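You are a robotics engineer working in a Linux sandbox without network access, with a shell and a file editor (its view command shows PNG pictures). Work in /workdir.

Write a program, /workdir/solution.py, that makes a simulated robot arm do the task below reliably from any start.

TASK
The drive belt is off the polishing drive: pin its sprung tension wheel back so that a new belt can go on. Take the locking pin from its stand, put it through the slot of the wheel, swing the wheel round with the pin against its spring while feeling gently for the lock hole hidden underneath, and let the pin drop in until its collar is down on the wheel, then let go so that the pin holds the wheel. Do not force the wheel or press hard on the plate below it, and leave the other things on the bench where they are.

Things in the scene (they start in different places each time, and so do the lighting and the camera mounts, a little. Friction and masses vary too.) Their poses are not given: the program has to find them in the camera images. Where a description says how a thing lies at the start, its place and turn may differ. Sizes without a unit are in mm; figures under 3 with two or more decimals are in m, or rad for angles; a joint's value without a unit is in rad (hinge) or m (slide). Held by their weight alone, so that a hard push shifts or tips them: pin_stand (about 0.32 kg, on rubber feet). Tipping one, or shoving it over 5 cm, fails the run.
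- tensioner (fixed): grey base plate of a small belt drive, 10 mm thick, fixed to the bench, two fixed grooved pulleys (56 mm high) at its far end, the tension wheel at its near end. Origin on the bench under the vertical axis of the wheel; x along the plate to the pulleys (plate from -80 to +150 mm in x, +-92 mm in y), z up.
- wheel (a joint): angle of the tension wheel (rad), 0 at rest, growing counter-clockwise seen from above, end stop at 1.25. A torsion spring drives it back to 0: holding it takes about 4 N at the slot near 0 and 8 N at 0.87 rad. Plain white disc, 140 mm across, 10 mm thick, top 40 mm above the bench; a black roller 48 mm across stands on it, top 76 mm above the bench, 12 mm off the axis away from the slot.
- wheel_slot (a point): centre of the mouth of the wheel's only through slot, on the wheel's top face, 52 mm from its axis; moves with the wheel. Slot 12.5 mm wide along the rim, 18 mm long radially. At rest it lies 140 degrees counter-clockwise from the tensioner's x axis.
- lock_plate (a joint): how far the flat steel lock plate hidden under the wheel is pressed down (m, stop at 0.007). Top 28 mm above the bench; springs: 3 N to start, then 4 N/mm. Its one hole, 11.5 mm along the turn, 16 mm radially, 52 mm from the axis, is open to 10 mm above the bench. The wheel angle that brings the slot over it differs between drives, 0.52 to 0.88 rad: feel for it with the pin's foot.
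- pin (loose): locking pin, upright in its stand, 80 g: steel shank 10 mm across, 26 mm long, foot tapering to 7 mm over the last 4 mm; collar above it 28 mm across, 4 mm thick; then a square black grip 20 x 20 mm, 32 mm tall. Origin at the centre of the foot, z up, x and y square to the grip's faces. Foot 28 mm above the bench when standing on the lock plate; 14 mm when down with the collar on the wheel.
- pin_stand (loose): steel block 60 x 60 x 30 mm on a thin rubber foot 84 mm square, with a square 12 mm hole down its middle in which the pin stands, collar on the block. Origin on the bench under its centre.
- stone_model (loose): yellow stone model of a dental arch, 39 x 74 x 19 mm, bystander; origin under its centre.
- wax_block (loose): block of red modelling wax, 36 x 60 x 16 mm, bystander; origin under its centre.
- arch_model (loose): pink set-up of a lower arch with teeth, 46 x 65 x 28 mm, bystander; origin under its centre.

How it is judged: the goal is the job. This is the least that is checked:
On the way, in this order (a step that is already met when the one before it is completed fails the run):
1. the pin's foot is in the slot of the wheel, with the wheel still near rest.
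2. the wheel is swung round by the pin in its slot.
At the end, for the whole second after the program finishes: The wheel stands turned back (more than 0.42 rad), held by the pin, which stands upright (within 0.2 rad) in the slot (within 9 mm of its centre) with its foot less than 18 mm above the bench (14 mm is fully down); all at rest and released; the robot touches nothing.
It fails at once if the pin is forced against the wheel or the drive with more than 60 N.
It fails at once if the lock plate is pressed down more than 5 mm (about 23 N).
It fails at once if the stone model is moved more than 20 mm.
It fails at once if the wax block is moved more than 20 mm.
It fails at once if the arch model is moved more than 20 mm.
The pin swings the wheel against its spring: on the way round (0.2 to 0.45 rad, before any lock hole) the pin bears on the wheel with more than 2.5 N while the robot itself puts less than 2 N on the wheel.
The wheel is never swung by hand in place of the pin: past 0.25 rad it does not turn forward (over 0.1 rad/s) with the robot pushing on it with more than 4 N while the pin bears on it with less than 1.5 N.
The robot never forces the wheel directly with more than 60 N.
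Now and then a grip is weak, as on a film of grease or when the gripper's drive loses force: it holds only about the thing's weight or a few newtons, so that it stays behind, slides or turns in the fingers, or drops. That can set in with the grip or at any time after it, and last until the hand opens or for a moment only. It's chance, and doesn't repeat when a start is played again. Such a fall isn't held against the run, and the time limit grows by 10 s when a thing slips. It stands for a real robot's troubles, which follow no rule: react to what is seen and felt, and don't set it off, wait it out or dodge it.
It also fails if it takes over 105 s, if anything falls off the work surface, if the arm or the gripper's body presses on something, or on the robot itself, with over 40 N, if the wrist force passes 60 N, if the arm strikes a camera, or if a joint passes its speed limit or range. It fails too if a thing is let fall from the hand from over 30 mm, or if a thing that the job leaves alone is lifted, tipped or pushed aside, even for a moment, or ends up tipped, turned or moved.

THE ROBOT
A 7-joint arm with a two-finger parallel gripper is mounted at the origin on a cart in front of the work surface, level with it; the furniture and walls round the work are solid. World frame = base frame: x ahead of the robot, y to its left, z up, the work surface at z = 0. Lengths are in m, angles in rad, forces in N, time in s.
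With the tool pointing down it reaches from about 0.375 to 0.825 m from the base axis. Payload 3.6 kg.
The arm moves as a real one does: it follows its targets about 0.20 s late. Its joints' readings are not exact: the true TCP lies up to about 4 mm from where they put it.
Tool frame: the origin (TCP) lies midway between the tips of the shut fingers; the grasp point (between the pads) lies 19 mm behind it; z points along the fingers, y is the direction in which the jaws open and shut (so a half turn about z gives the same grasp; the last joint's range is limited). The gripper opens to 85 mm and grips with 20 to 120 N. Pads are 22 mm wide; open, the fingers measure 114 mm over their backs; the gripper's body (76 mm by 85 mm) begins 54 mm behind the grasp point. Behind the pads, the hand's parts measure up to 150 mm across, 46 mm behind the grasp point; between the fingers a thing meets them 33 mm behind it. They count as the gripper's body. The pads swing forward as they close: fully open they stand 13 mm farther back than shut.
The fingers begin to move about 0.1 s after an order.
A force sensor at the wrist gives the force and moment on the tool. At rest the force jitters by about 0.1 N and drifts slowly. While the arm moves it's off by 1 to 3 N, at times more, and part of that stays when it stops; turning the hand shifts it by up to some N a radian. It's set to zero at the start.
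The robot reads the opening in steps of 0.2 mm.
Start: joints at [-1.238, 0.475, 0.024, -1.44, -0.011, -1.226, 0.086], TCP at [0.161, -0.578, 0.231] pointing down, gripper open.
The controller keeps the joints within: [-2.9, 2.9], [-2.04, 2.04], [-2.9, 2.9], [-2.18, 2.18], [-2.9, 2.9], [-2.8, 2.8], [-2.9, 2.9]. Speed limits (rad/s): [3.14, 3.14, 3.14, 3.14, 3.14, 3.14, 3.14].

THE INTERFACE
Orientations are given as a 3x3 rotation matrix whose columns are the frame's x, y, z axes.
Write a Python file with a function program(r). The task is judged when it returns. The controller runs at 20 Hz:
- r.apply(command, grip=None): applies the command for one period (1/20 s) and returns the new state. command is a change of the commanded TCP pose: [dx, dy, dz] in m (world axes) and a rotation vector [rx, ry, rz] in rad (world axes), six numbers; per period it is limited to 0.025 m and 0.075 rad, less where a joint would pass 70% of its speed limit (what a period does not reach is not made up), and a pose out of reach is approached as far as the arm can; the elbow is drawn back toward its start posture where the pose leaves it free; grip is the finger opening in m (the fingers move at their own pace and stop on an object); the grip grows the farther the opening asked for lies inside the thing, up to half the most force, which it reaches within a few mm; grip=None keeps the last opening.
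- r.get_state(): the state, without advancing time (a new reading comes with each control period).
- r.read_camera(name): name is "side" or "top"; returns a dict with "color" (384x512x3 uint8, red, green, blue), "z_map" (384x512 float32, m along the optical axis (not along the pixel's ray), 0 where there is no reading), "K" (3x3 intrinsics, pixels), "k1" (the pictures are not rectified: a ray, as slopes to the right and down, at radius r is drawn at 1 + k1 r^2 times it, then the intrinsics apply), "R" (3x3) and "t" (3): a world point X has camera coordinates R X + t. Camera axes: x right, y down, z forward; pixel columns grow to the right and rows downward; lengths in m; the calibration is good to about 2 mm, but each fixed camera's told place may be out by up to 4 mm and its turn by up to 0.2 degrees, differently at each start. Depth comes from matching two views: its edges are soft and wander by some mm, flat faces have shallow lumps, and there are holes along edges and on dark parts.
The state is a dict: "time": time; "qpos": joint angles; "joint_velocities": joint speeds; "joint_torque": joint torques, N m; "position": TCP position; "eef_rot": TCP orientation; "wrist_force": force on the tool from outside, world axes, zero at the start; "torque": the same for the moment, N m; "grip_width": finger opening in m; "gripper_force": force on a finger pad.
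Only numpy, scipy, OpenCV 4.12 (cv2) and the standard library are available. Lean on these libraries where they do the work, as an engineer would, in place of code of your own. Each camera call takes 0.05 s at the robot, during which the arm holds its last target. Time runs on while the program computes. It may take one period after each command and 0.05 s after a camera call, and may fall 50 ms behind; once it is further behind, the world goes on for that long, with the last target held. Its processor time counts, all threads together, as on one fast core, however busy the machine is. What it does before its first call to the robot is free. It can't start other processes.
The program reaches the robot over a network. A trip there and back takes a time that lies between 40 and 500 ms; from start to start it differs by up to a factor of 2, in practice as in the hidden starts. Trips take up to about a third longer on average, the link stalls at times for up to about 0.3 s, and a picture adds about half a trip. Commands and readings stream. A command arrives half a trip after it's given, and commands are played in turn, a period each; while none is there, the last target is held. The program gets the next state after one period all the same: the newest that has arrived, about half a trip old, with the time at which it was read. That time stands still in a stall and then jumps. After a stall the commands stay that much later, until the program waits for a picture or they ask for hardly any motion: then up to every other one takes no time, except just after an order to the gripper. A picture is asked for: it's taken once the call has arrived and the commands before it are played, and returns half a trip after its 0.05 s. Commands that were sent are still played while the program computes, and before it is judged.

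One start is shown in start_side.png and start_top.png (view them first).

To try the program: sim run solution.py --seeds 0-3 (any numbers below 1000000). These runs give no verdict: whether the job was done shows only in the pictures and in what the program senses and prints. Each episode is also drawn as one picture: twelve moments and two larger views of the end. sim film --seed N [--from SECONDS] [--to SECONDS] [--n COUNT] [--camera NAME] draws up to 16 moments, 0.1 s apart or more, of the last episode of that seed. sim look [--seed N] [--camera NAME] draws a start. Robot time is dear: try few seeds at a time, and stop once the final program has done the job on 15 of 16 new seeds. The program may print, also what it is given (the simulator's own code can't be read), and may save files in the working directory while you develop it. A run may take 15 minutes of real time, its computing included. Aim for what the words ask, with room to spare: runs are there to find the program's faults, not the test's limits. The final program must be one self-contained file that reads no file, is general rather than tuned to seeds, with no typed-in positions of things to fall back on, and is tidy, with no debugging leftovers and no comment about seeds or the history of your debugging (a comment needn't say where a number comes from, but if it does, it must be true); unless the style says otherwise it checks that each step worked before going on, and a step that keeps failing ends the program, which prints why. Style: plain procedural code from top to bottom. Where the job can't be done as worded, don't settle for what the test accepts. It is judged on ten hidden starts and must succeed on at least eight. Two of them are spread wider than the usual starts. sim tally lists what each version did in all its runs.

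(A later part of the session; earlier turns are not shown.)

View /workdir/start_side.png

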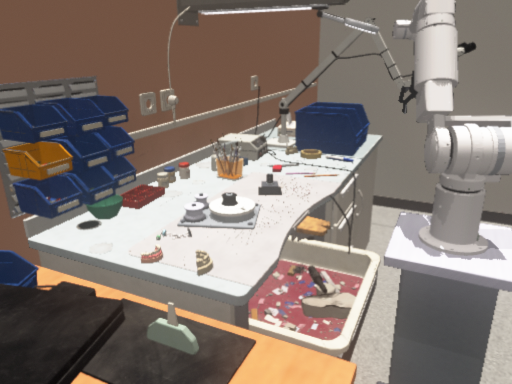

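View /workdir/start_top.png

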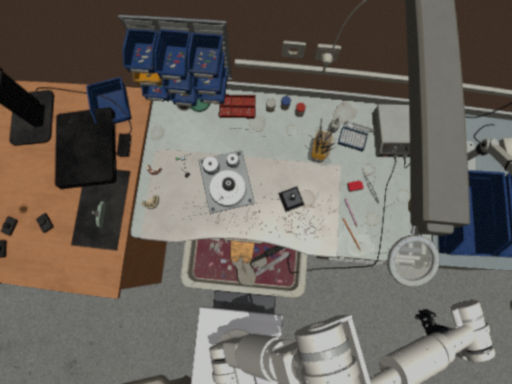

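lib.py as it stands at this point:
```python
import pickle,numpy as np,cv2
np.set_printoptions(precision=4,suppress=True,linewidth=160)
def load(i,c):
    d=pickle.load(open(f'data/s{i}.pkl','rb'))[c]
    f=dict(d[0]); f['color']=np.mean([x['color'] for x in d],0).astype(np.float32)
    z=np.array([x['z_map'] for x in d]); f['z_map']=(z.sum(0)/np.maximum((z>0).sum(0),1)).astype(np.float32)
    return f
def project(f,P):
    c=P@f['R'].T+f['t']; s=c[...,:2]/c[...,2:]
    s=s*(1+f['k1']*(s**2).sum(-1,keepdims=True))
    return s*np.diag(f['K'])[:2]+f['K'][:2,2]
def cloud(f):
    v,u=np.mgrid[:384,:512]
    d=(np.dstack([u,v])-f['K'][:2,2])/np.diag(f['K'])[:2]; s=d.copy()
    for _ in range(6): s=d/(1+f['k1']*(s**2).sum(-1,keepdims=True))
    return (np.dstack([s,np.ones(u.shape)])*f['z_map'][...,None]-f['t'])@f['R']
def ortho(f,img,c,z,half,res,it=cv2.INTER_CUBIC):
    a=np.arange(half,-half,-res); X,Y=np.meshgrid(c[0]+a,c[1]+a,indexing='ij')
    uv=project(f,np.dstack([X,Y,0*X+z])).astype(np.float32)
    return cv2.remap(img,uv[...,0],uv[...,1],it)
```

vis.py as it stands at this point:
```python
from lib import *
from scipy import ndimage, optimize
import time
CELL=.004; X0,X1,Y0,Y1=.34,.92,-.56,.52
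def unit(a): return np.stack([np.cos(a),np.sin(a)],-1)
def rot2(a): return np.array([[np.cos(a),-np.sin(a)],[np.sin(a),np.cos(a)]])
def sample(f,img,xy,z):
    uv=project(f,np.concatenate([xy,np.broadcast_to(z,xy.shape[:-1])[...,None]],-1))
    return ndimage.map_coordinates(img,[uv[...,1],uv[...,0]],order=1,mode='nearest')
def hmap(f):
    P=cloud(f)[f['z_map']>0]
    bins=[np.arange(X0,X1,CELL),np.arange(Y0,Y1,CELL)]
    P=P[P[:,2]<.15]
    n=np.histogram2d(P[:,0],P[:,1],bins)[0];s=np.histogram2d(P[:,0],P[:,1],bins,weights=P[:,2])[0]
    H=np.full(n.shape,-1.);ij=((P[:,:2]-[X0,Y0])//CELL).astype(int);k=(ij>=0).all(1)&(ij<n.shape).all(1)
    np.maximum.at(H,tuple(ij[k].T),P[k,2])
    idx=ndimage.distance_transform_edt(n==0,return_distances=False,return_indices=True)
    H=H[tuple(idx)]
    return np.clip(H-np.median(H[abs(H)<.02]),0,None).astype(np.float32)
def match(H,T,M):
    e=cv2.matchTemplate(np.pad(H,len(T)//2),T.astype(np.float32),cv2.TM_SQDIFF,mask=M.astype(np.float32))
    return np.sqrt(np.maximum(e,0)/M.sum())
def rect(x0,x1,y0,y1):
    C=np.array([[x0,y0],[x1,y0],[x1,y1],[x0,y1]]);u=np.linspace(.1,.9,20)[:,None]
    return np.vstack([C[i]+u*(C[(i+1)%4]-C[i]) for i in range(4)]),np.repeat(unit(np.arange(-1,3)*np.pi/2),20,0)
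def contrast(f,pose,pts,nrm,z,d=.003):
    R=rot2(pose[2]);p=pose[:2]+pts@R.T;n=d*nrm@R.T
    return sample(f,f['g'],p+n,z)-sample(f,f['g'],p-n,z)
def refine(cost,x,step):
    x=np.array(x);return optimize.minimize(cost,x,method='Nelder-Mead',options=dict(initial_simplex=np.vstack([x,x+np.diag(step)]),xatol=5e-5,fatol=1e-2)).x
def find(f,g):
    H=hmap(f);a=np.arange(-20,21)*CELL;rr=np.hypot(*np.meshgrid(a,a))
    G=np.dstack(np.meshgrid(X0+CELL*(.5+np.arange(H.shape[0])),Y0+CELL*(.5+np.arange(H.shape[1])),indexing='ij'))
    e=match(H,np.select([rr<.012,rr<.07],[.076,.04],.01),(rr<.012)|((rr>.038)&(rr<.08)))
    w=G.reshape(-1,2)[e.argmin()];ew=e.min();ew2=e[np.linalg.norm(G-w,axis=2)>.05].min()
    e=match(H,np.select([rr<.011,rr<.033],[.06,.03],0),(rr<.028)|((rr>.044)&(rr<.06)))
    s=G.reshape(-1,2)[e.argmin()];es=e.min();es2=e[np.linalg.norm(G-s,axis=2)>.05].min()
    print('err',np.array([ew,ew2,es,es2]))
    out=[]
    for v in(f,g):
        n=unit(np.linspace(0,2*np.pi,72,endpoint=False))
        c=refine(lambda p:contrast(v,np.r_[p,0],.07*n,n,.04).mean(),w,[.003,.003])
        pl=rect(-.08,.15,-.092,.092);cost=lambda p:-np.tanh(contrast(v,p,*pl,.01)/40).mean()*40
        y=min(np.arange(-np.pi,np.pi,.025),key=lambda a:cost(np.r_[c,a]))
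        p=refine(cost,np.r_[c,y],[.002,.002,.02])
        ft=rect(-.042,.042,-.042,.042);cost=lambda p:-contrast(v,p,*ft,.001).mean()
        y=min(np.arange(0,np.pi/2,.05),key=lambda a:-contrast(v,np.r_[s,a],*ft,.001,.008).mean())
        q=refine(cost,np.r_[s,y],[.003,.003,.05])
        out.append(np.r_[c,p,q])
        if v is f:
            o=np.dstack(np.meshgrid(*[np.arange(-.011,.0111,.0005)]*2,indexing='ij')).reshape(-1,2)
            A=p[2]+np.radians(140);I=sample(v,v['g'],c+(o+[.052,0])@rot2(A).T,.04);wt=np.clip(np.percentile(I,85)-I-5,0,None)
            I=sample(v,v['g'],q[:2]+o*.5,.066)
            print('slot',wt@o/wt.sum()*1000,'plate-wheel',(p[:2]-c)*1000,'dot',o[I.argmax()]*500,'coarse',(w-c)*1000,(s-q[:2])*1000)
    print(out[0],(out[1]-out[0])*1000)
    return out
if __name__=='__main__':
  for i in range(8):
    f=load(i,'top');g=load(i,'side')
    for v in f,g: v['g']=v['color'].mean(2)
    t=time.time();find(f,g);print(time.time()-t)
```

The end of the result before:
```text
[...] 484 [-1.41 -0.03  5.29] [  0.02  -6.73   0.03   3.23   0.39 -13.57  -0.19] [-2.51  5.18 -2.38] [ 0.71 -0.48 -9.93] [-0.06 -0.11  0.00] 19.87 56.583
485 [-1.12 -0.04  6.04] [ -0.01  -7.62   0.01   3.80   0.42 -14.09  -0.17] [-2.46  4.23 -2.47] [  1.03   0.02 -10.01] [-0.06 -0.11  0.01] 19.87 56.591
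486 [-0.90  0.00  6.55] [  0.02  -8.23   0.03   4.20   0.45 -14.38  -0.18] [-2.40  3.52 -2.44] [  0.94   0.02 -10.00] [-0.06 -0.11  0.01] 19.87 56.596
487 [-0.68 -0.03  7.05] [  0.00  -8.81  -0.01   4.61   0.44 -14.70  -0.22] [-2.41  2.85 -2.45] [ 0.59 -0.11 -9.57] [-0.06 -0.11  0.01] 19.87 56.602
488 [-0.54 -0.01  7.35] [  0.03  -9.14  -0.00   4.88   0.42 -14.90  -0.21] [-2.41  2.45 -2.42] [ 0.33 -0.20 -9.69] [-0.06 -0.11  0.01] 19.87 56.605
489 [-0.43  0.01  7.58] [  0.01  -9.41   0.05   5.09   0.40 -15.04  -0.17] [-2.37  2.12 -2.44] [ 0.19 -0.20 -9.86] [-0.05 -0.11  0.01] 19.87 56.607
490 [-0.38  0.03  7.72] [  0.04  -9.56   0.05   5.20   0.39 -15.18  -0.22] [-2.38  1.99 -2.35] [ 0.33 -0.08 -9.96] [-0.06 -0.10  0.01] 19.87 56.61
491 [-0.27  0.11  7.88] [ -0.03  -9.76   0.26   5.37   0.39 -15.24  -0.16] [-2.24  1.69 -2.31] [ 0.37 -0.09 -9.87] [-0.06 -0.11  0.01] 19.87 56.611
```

```bash
cd /workdir; cat > solution.py <<'E'
"""Pin the sprung tension wheel of the polishing drive back with its locking pin."""
from types import SimpleNamespace

import cv2
import numpy as np
from scipy import ndimage, optimize
from scipy.spatial.transform import Rotation

DT = 0.05
UP = np.array([0.0, 0.0, 1.0])

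WHEEL_RADIUS = 0.070
WHEEL_TOP = 0.040
PLATE_TOP = 0.028
SLOT_RADIUS = 0.052
SLOT_AT_REST = np.radians(140)
FOOT_IN_STAND = 0.004
FOOT_LOCKED = 0.014
GRASP_HEIGHT = 0.040
TRAVEL_HEIGHT = 0.150
CELL = 0.004
MAP_LOW, MAP_HIGH = np.array([0.34, -0.56]), np.array([0.92, 0.52])


def unit(a):
    return np.stack([np.cos(a), np.sin(a), np.zeros_like(a)], -1)


def turn(a):
    return Rotation.from_rotvec(a * UP).as_matrix()


def pointing_down(yaw):
    return turn(yaw) @ np.diag([1.0, -1.0, -1.0])


def at_height(p, z):
    return np.array([p[0], p[1], z])


def nearest(angle, to, period):
    return to + (angle - to + period / 2) % period - period / 2


def project(view, points):
    c = points @ view["R"].T + view["t"]
    s = c[..., :2] / c[..., 2:]
    s = s * (1 + view["k1"] * (s ** 2).sum(-1, keepdims=True))
    return s * np.diag(view["K"])[:2] + view["K"][:2, 2]


def take_view(r, name):
    view = dict(r.read_camera(name))
    z = view["z_map"]
    rows, cols = np.indices(z.shape)
    drawn = (np.dstack([cols, rows]) - view["K"][:2, 2]) / np.diag(view["K"])[:2]
    s = drawn
    for _ in range(4):
        s = drawn / (1 + view["k1"] * (s ** 2).sum(-1, keepdims=True))
    view["points"] = (np.dstack([s * z[..., None], z]) - view["t"]) @ view["R"]
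    view["grey"] = view["color"].mean(2)
    return view


def height_map(view):
    shape = np.round((MAP_HIGH - MAP_LOW) / CELL).astype(int)
    p = view["points"][view["z_map"] > 0]
    ij = ((p[:, :2] - MAP_LOW) // CELL).astype(int)
    keep = (ij >= 0).all(1) & (ij < shape).all(1) & (p[:, 2] < 0.15)
    heights = np.full(shape, -np.inf)
    np.maximum.at(heights, tuple(ij[keep].T), p[keep, 2])
    filled = ndimage.distance_transform_edt(np.isinf(heights), return_distances=False, return_indices=True)
    heights = heights[tuple(filled)]
    bench = np.median(heights[abs(heights) < 0.02])
    return np.maximum(heights - bench, 0).astype(np.float32)


def match_rings(heights, rings):
    a = np.arange(-20, 21) * CELL
    radius = np.hypot(*np.meshgrid(a, a))
    zones = [(radius >= inner) & (radius < outer) for inner, outer, _ in rings]
    template = np.select(zones, [z for _, _, z in rings]).astype(np.float32)
    mask = np.any(zones, 0).astype(np.float32)
    error = cv2.matchTemplate(np.pad(heights, 20), template, cv2.TM_SQDIFF, mask=mask)
    best = np.array(np.unravel_index(error.argmin(), error.shape))
    return MAP_LOW + (best + 0.5) * CELL


def rectangle(x0, x1, y0, y1, z):
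    corners = np.array([[x0, y0, z], [x1, y0, z], [x1, y1, z], [x0, y1, z]])
    u = np.linspace(0.1, 0.9, 20)[:, None]
    points = np.vstack([a + u * (b - a) for a, b in zip(corners, np.roll(corners, -1, 0))])
    return points, np.repeat(unit(np.arange(-1, 3) * np.pi / 2), len(u), 0)


def fit_outline(view, outline, xy, yaws):
    points, normals = outline

    def cost(pose, reach):
        sides = np.array([points + reach * normals, points - reach * normals])
        uv = project(view, sides @ turn(pose[2]).T + at_height(pose, 0))
        light, dark = ndimage.map_coordinates(view["grey"], [uv[..., 1], uv[..., 0]], order=1)
        return -np.arcsinh((light - dark) / 30).mean()

    pose = min((np.r_[xy, yaw] for yaw in yaws), key=lambda p: cost(p, 0.006))
    for reach in (0.006, 0.003):
        simplex = np.vstack([pose, pose + np.diag([0.003, 0.003, 0.03])])
        fit = optimize.minimize(cost, pose, (reach,), "Nelder-Mead", options={"initial_simplex": simplex})
        pose = fit.x
    return at_height(pose, 0), pose[2], -fit.fun


def survey(r):
    view = take_view(r, "top")
    heights = height_map(view)
    xy = match_rings(heights, [(0, 0.012, 0.076), (0.038, 0.070, WHEEL_TOP), (0.070, 0.080, 0.010)])
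    spokes = unit(np.linspace(0, 2 * np.pi, 72, endpoint=False))
    wheel, _, q1 = fit_outline(view, (WHEEL_RADIUS * spokes + WHEEL_TOP * UP, -spokes), xy, [0])
    _, drive_yaw, q2 = fit_outline(view, rectangle(-0.080, 0.150, -0.092, 0.092, 0.010), wheel[:2],
                                  np.arange(-np.pi, np.pi, 0.03))
    xy = match_rings(heights, [(0, 0.011, 0.060), (0.011, 0.028, 0.030), (0.044, 0.060, 0)])
    stand, stand_yaw, q3 = fit_outline(view, rectangle(-0.042, 0.042, -0.042, 0.042, 0.001), xy,
                                      np.arange(0, np.pi / 2, 0.05))
    print("survey", wheel, drive_yaw, stand, stand_yaw, q1, q2, q3)
    return SimpleNamespace(wheel=wheel, rest=drive_yaw + SLOT_AT_REST, stand=stand, stand_yaw=stand_yaw)


def step(arm, pos=None, rot=None, grip=None):
    pos = arm.pos if pos is None else pos
    rot = arm.rot if rot is None else rot
    arm.state = arm.r.apply(np.r_[pos - arm.pos, Rotation.from_matrix(rot @ arm.rot.T).as_rotvec()], grip)
    arm.pos, arm.rot = pos, rot
    if arm.state["time"] > arm.recent[-1]["time"]:
        arm.recent = arm.recent[-19:] + [arm.state]
    arm.force = mean_of(arm, "wrist_force", 2) - arm.zero


def mean_of(arm, key, count):
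    return np.mean([s[key] for s in arm.recent[-count:]], 0)


def hold(arm, seconds, grip=None):
    for _ in range(round(seconds / DT)):
        step(arm, grip=grip)


def settle(arm):
    hold(arm, 0.6)
    for _ in range(30):
        track = [s["position"] for s in arm.recent[-5:]]
        if np.ptp(track, axis=0).max() < 0.0003 and np.linalg.norm(track[-1] - arm.pos) < 0.002:
            break
        step(arm)


def tare(arm):
    arm.zero = mean_of(arm, "wrist_force", 5)
    arm.force = np.zeros(3)


def ease(seconds):
    n = int(max(seconds, 0.25) / DT) + 1
    return 0.5 - 0.5 * np.cos(np.pi * np.arange(1, n + 1) / n)


def move(arm, pos, rot=None, speed=0.25, grip=None):
    p0, r0 = arm.pos, arm.rot
    spin = np.zeros(3) if rot is None else Rotation.from_matrix(rot @ r0.T).as_rotvec()
    for u in ease(max(np.linalg.norm(pos - p0) / speed, np.linalg.norm(spin) / 0.9)):
        step(arm, p0 + u * (pos - p0), Rotation.from_rotvec(u * spin).as_matrix() @ r0, grip)


def swing_in(arm):
    start = np.arctan2(arm.pos[1], arm.pos[0])
    move(arm, at_height(0.40 * unit(start), TRAVEL_HEIGHT), pointing_down(start))
    for u in ease(abs(start + 0.4) / 0.7):
        bearing = start + u * (-0.4 - start)
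        step(arm, at_height(0.40 * unit(bearing), TRAVEL_HEIGHT), pointing_down(bearing))


def touch_pin(arm, opening):
    settle(arm)
    moment = mean_of(arm, "torque", 4)
    free = arm.state
    while arm.state["gripper_force"] < 0.04:
        free = arm.state
        opening -= 0.0005
        if opening < 0.008:
            raise RuntimeError("no pin between the fingers")
        step(arm, grip=opening)
    width = (free["grip_width"] + arm.state["grip_width"]) / 2
    arm.pos = free["position"]
    hold(arm, 0.3)
    push = np.cross(mean_of(arm, "torque", 6) - moment, arm.rot[:, 2]) @ arm.rot[:, 1]
    print("touch", width, push)
    return np.sign(push) * arm.rot[:, 1], width, opening


def grasp_pin(arm, place, yaw):
    bearing = np.arctan2(place[1], place[0])
    across = yaw + np.copysign(np.pi / 2, bearing - yaw)
    move(arm, at_height(place, 0.11), pointing_down(across), grip=0.052)
    move(arm, at_height(place, GRASP_HEIGHT), speed=0.08)
    side1, width1, _ = touch_pin(arm, 0.052)
    move(arm, arm.pos + side1 * (width1 - 0.022) / 2, speed=0.03, grip=0.062)
    move(arm, arm.pos, pointing_down(yaw))
    step(arm, grip=0.050)
    side, width, opening = touch_pin(arm, 0.050)
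    start = arm.pos
    while opening > 0.018 and arm.state["gripper_force"] < 4:
        opening -= 0.0005
        step(arm, start + side * max(width - max(opening, 0.022), 0) / 2, grip=opening)
    extent = min(arm.state["grip_width"], width)
    move(arm, start + side * (width - extent) / 2, grip=0.0)
    settle(arm)
    print("grasp", extent, arm.state["grip_width"], arm.state["gripper_force"], (arm.pos - place) * 1000)
    return arm.rot.T @ (side1 * (0.022 - extent) / 2 + (FOOT_IN_STAND - arm.pos[2]) * UP)


def probe(arm, direction, distance, speed, limit, comply=False):
    """Creep along a direction until the force against it passes the limit; return where, or None."""
    n = int(np.ceil(distance / speed / DT))
    for i in range(n + 10):
        pos = arm.pos + direction * distance / n * (i < n)
        if comply:
            side = arm.force * [1, 1, 0]
            pos = pos + np.clip(side - np.clip(side, -1, 1), -4, 4) * 0.0004 * DT
        step(arm, pos)
        if -arm.force @ direction > limit:
            contact = arm.state["position"]
            step(arm, arm.pos + direction * ((contact - arm.pos) @ direction))
            return contact
    return None


def program(r):
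    s = r.get_state()
    arm = SimpleNamespace(r=r, pos=s["position"], rot=s["eef_rot"], state=s, recent=[s], zero=np.zeros(3))
    scene = survey(r)
    swing_in(arm)
    work_yaw = nearest(scene.rest + 0.5, 0, np.pi)
    foot = grasp_pin(arm, scene.stand, nearest(scene.stand_yaw, work_yaw, np.pi / 2))
    shift = at_height(arm.pos + arm.rot @ foot - scene.stand, 0)
    move(arm, arm.pos + 0.03 * UP, speed=0.04)
    move(arm, at_height(arm.pos, TRAVEL_HEIGHT), speed=0.15)
    rot = pointing_down(work_yaw)
    axis = scene.wheel + shift - rot @ foot
    out, along = unit(scene.rest), unit(scene.rest + np.pi / 2)
    slot = axis + SLOT_RADIUS * out
    move(arm, at_height(slot, TRAVEL_HEIGHT), rot)
    for da, dr in [(0, 0), (4, 0), (-4, 0), (8, 0), (-8, 0)]:
        move(arm, slot + (da * along + dr * out) / 1000 + (WHEEL_TOP + 0.003) * UP, speed=0.06)
        settle(arm)
        tare(arm)
        contact = probe(arm, -UP, 0.019, 0.003, 4.5, True)
        print("down", da, dr, (contact - slot) * 1000, arm.state["time"])
        if contact[2] - axis[2] < PLATE_TOP + 0.004:
            break
        move(arm, arm.pos + 0.003 * UP)
    level = contact[2]
    move(arm, at_height(arm.pos, level + 0.002), speed=0.01)
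    settle(arm)
    a = probe(arm, out, 0.011, 0.004, 2.0)
    b = probe(arm, -out, 0.014, 0.004, 2.0)
    print("ends", (a - slot) @ out * 1000, (b - slot) @ out * 1000)
    axis = axis + out * (((a + b) / 2 - slot) @ out)
    move(arm, (a + b) / 2, speed=0.01)
    c = probe(arm, along, 0.008, 0.003, 2.0)
    print("wall", (c - slot) @ along * 1000, arm.state["time"])
    axis = axis + along * ((c - slot) @ along - 0.00125)
    angle = (arm.pos - axis) @ along / SLOT_RADIUS
    level -= 0.0006
    move(arm, at_height(axis + SLOT_RADIUS * unit(scene.rest + angle), level), speed=0.005)
    settle(arm)
    print("press", arm.force)
    while angle < 1.0:
        angle += np.interp(angle, [0.03, 0.1, 0.33, 0.42], [0.004, 0.012, 0.012, 0.003]) * DT / SLOT_RADIUS
        step(arm, at_height(axis + SLOT_RADIUS * unit(scene.rest + angle), level))
        if angle > 0.44 and arm.force[2] < 2.0 or np.linalg.norm(arm.force) > 22:
            break
    d = arm.state["position"] - axis
    found = np.arctan2(d @ along, d @ out)
    print("hole", found, angle, arm.force, arm.state["time"])
    angle = found + 0.002 / SLOT_RADIUS
    move(arm, at_height(axis + SLOT_RADIUS * unit(scene.rest + angle), level))
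    settle(arm)
    contact = probe(arm, -UP, 0.016, 0.003, 9)
    print("seat", (contact[2] - level) * 1000, arm.force)
    settle(arm)
    c = probe(arm, -unit(scene.rest + angle + np.pi / 2), 0.005, 0.002, -1)
    print("back", c is not None and (c - contact) * 1000)
    settle(arm)
    hold(arm, 0.8, grip=0.045)
    move(arm, at_height(arm.pos, TRAVEL_HEIGHT), speed=0.1)
    settle(arm)
E
cat > wrap.txt <<'E'

import sys,pickle
np.set_printoptions(precision=4,suppress=True,linewidth=160)
_prog=program
def program(r):
    L=[];P=[]
    class W:
        def get_state(s): return r.get_state()
        def read_camera(s,n):
            v=r.read_camera(n);P.append((len(L),n,dict(v)));return v
        def apply(s,c,grip=None):
            st=r.apply(c,grip);f=sys._getframe(1);pos=f.f_locals.get('pos');names=[]
            while f and f.f_code.co_name!='program': names.append(f.f_code.co_name);f=f.f_back
            L.append(('/'.join(names[:0:-1]),pos,grip,st,sys._getframe(1).f_locals['arm'].zero));return st
    try: _prog(W())
    finally:
        k=int(abs(P[0][2]['t']).sum()*1e7)%100000;print('log',k)
        pickle.dump((L,P),open('data/l%d.pkl'%k,'wb'))
E
cat > go.sh <<'E'
cat solution.py wrap.txt > dev.py; sim run dev.py --seeds $1 | grep -v "printed:" | sed 's/peaks (forces.*limit)//'
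E
cat > lg.py <<'E'
from lib import *
import sys
np.set_printoptions(precision=1,floatmode='fixed',linewidth=200)
L,P=pickle.load(open(f'data/l{sys.argv[1]}.pkl','rb'));a,b,n=map(float,sys.argv[2:5])
for i,(t,p,g,s,z) in enumerate(L):
    if a<=s['time']<=b and i%n==0: print(t[-28:],'%.2f'%s['time'],s['position']*1000,(p-s['position'])*1000,s['wrist_force']-z,s['torque']*10,round(s['grip_width']*1000,1),round(s['gripper_force'],1))
E
cat > pl.py <<'E'
from lib import *
import sys
out=[]
for k in sys.argv[1:]:
    L,P=pickle.load(open(f'data/l{k}.pkl','rb'));im=np.full((420,1800,3),255,np.uint8)
    T=np.array([l[3]['time'] for l in L]);X=(T-5)*1790/(T[-1]-5)
    for f in range(-20,31,5): cv2.line(im,(0,250-8*f),(1800,250-8*f),(200,)*3 if f else (0,0,0));cv2.putText(im,str(f),(0,250-8*f),0,.4,0)
    for t in range(5,int(T[-1]),5): cv2.putText(im,'|%d'%t,(int((t-5)*1790/(T[-1]-5)),415),0,.4,0)
    F=np.array([l[3]['eef_rot'].T@(l[3]['wrist_force']-l[4])*[1,1,-1] for l in L])
    for y,c in((F[:,0],(0,0,255)),(F[:,1],(0,160,0)),(F[:,2],(255,0,0)),(np.array([l[3]['position'][2]*500-20 for l in L]),(0,0,0)),(np.array([l[3]['gripper_force']/2 for l in L]),(200,0,200)),(np.array([l[3]['grip_width']*1000 for l in L]),(0,170,220))):
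        cv2.polylines(im,[np.c_[X,250-8*y].astype(np.int32)],False,c)
    cv2.putText(im,k,(40,15),0,.5,0);out.append(im)
cv2.imwrite('a.png',np.vstack(out))
E
bash go.sh 0-3 | tee o.txt; python3 pl.py $(awk '/ log /{print $2}' o.txt)
```

View /workdir/a.png

```text
seed 0: ran (61.98 s)
  : {'wrist_N': 17.35, 'joint_speed': 0.48}
    survey [0.596  0.0888 0.    ] 0.11164408135321316 [0.6058 0.3389 0.    ] 0.7918728309896383 1.2880238929581513 0.45412039691997846 1.4543108204628807
    touch 0.030268000000000003 0.06438023282938186
    touch 0.031372 0.12152845566419919
    grasp 0.025208 0.022816 58.848957270383835 [-0.1812 -4.6187 40.1854]
    down 0 0 [ 0.0889  0.0008 26.6349] 28.8083
    ends 1.0929999772397825 -4.482288055526555
    wall 0.5215361708673846 35.8
    press [1.1013 2.4768 7.0362]
    hole 0.720101856056366 0.8419782495182601 [0.9898 7.5962 0.7244] 46.6
    seat -12.61632756825988 [-1.1498  5.9975 10.7331]
    back [-0.0199  0.44   -0.0558]
    log 99479
seed 1: ran (58.75 s, 0.06 s of it while the program computed)
  : {'wrist_N': 16.1, 'joint_speed': 0.4}
    survey [ 0.6866 -0.0068  0.    ] 0.2101089788985047 [ 0.5511 -0.208   0.    ] 0.26331874946826184 1.3022269451931114 0.67126814849461 1.4427274109321797
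    touch 0.026128 -0.1366515298585833
    touch 0.040756 0.08067122146387225
    grasp 0.023552 0.021528 58.678010031580925 [ 3.3763 -7.2738 40.2176]
    down 0 0 [-0.0196 -0.0208 27.4228] 27.3917
    ends 0.6897912128609639 -5.908004899048715
    wall 0.3216684953405576 34.4917
    press [3.1988 2.9501 2.0521]
    hole 0.631001056522415 0.7467859418259537 [ 0.2842  6.8448 -0.2259] 43.3417
    seat -12.677402306088089 [-3.1663  5.7845  9.8849]
    back [-0.2531  0.5817 -0.1244]
    log 25887
seed 2: stopped at 29.52 s: the program stopped with an error, or used up its computing time (29.52 s, 0.06 s of it while the program computed)
  : {'wrist_N': 4.54, 'joint_speed': 0.38}
    Traceback (most recent call last):
      File "/workdir/dev.py", line 310, in program
        try: _prog(W())
             ~~~~~^^^^^
      File "/workdir/dev.py", line 256, in program
        print("down", da, dr, (contact - slot) * 1000, arm.state["time"])
                               ~~~~~~~~^~~~~~
    TypeError: unsupported operand type(s) for -: 'NoneType' and 'float'
    survey [0.5633 0.1024 0.    ] -0.07898927419890572 [0.5231 0.3945 0.    ] 1.456870245344291 1.4088178747153082 0.6470309773017368 1.561368762241362
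    touch 0.022356 -0.005333705143155216
    touch 0.029900000000000003 0.06731887870841687
    grasp 0.021344 0.019504 58.563945377245545 [-1.5983 -3.7466 40.2331]
    log 40272
seed 3: stopped at 29.08 s: the program stopped with an error, or used up its computing time (29.08 s, 0.06 s of it while the program computed)
  : {'wrist_N': 3.33, 'joint_speed': 0.36}
    Traceback (most recent call last):
      File "/workdir/dev.py", line 310, in program
        try: _prog(W())
             ~~~~~^^^^^
      File "/workdir/dev.py", line 256, in program
        print("down", da, dr, (contact - slot) * 1000, arm.state["time"])
                               ~~~~~~~~^~~~~~
    TypeError: unsupported operand type(s) for -: 'NoneType' and 'float'
    survey [0.5333 0.0715 0.    ] -0.057645762639212325 [ 0.5238 -0.1293  0.    ] 0.6585699772019473 1.2979755923899554 0.6023642064034715 1.630237591018814
    touch 0.020332000000000003 0.06986031145179611
    touch 0.022356 -0.09271506903129785
    grasp 0.019504 0.019872 12.339114099740982 [-0.3438  2.007  40.2145]
    log 55538
seed 0 drawn, picture: /workdir/pics/film_14_0.png
seed 1 drawn, picture: /workdir/pics/film_14_1.png
seed 2 drawn, picture: /workdir/pics/film_14_2.png
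seed 3 drawn, picture: /workdir/pics/film_14_3.png
4 run
```

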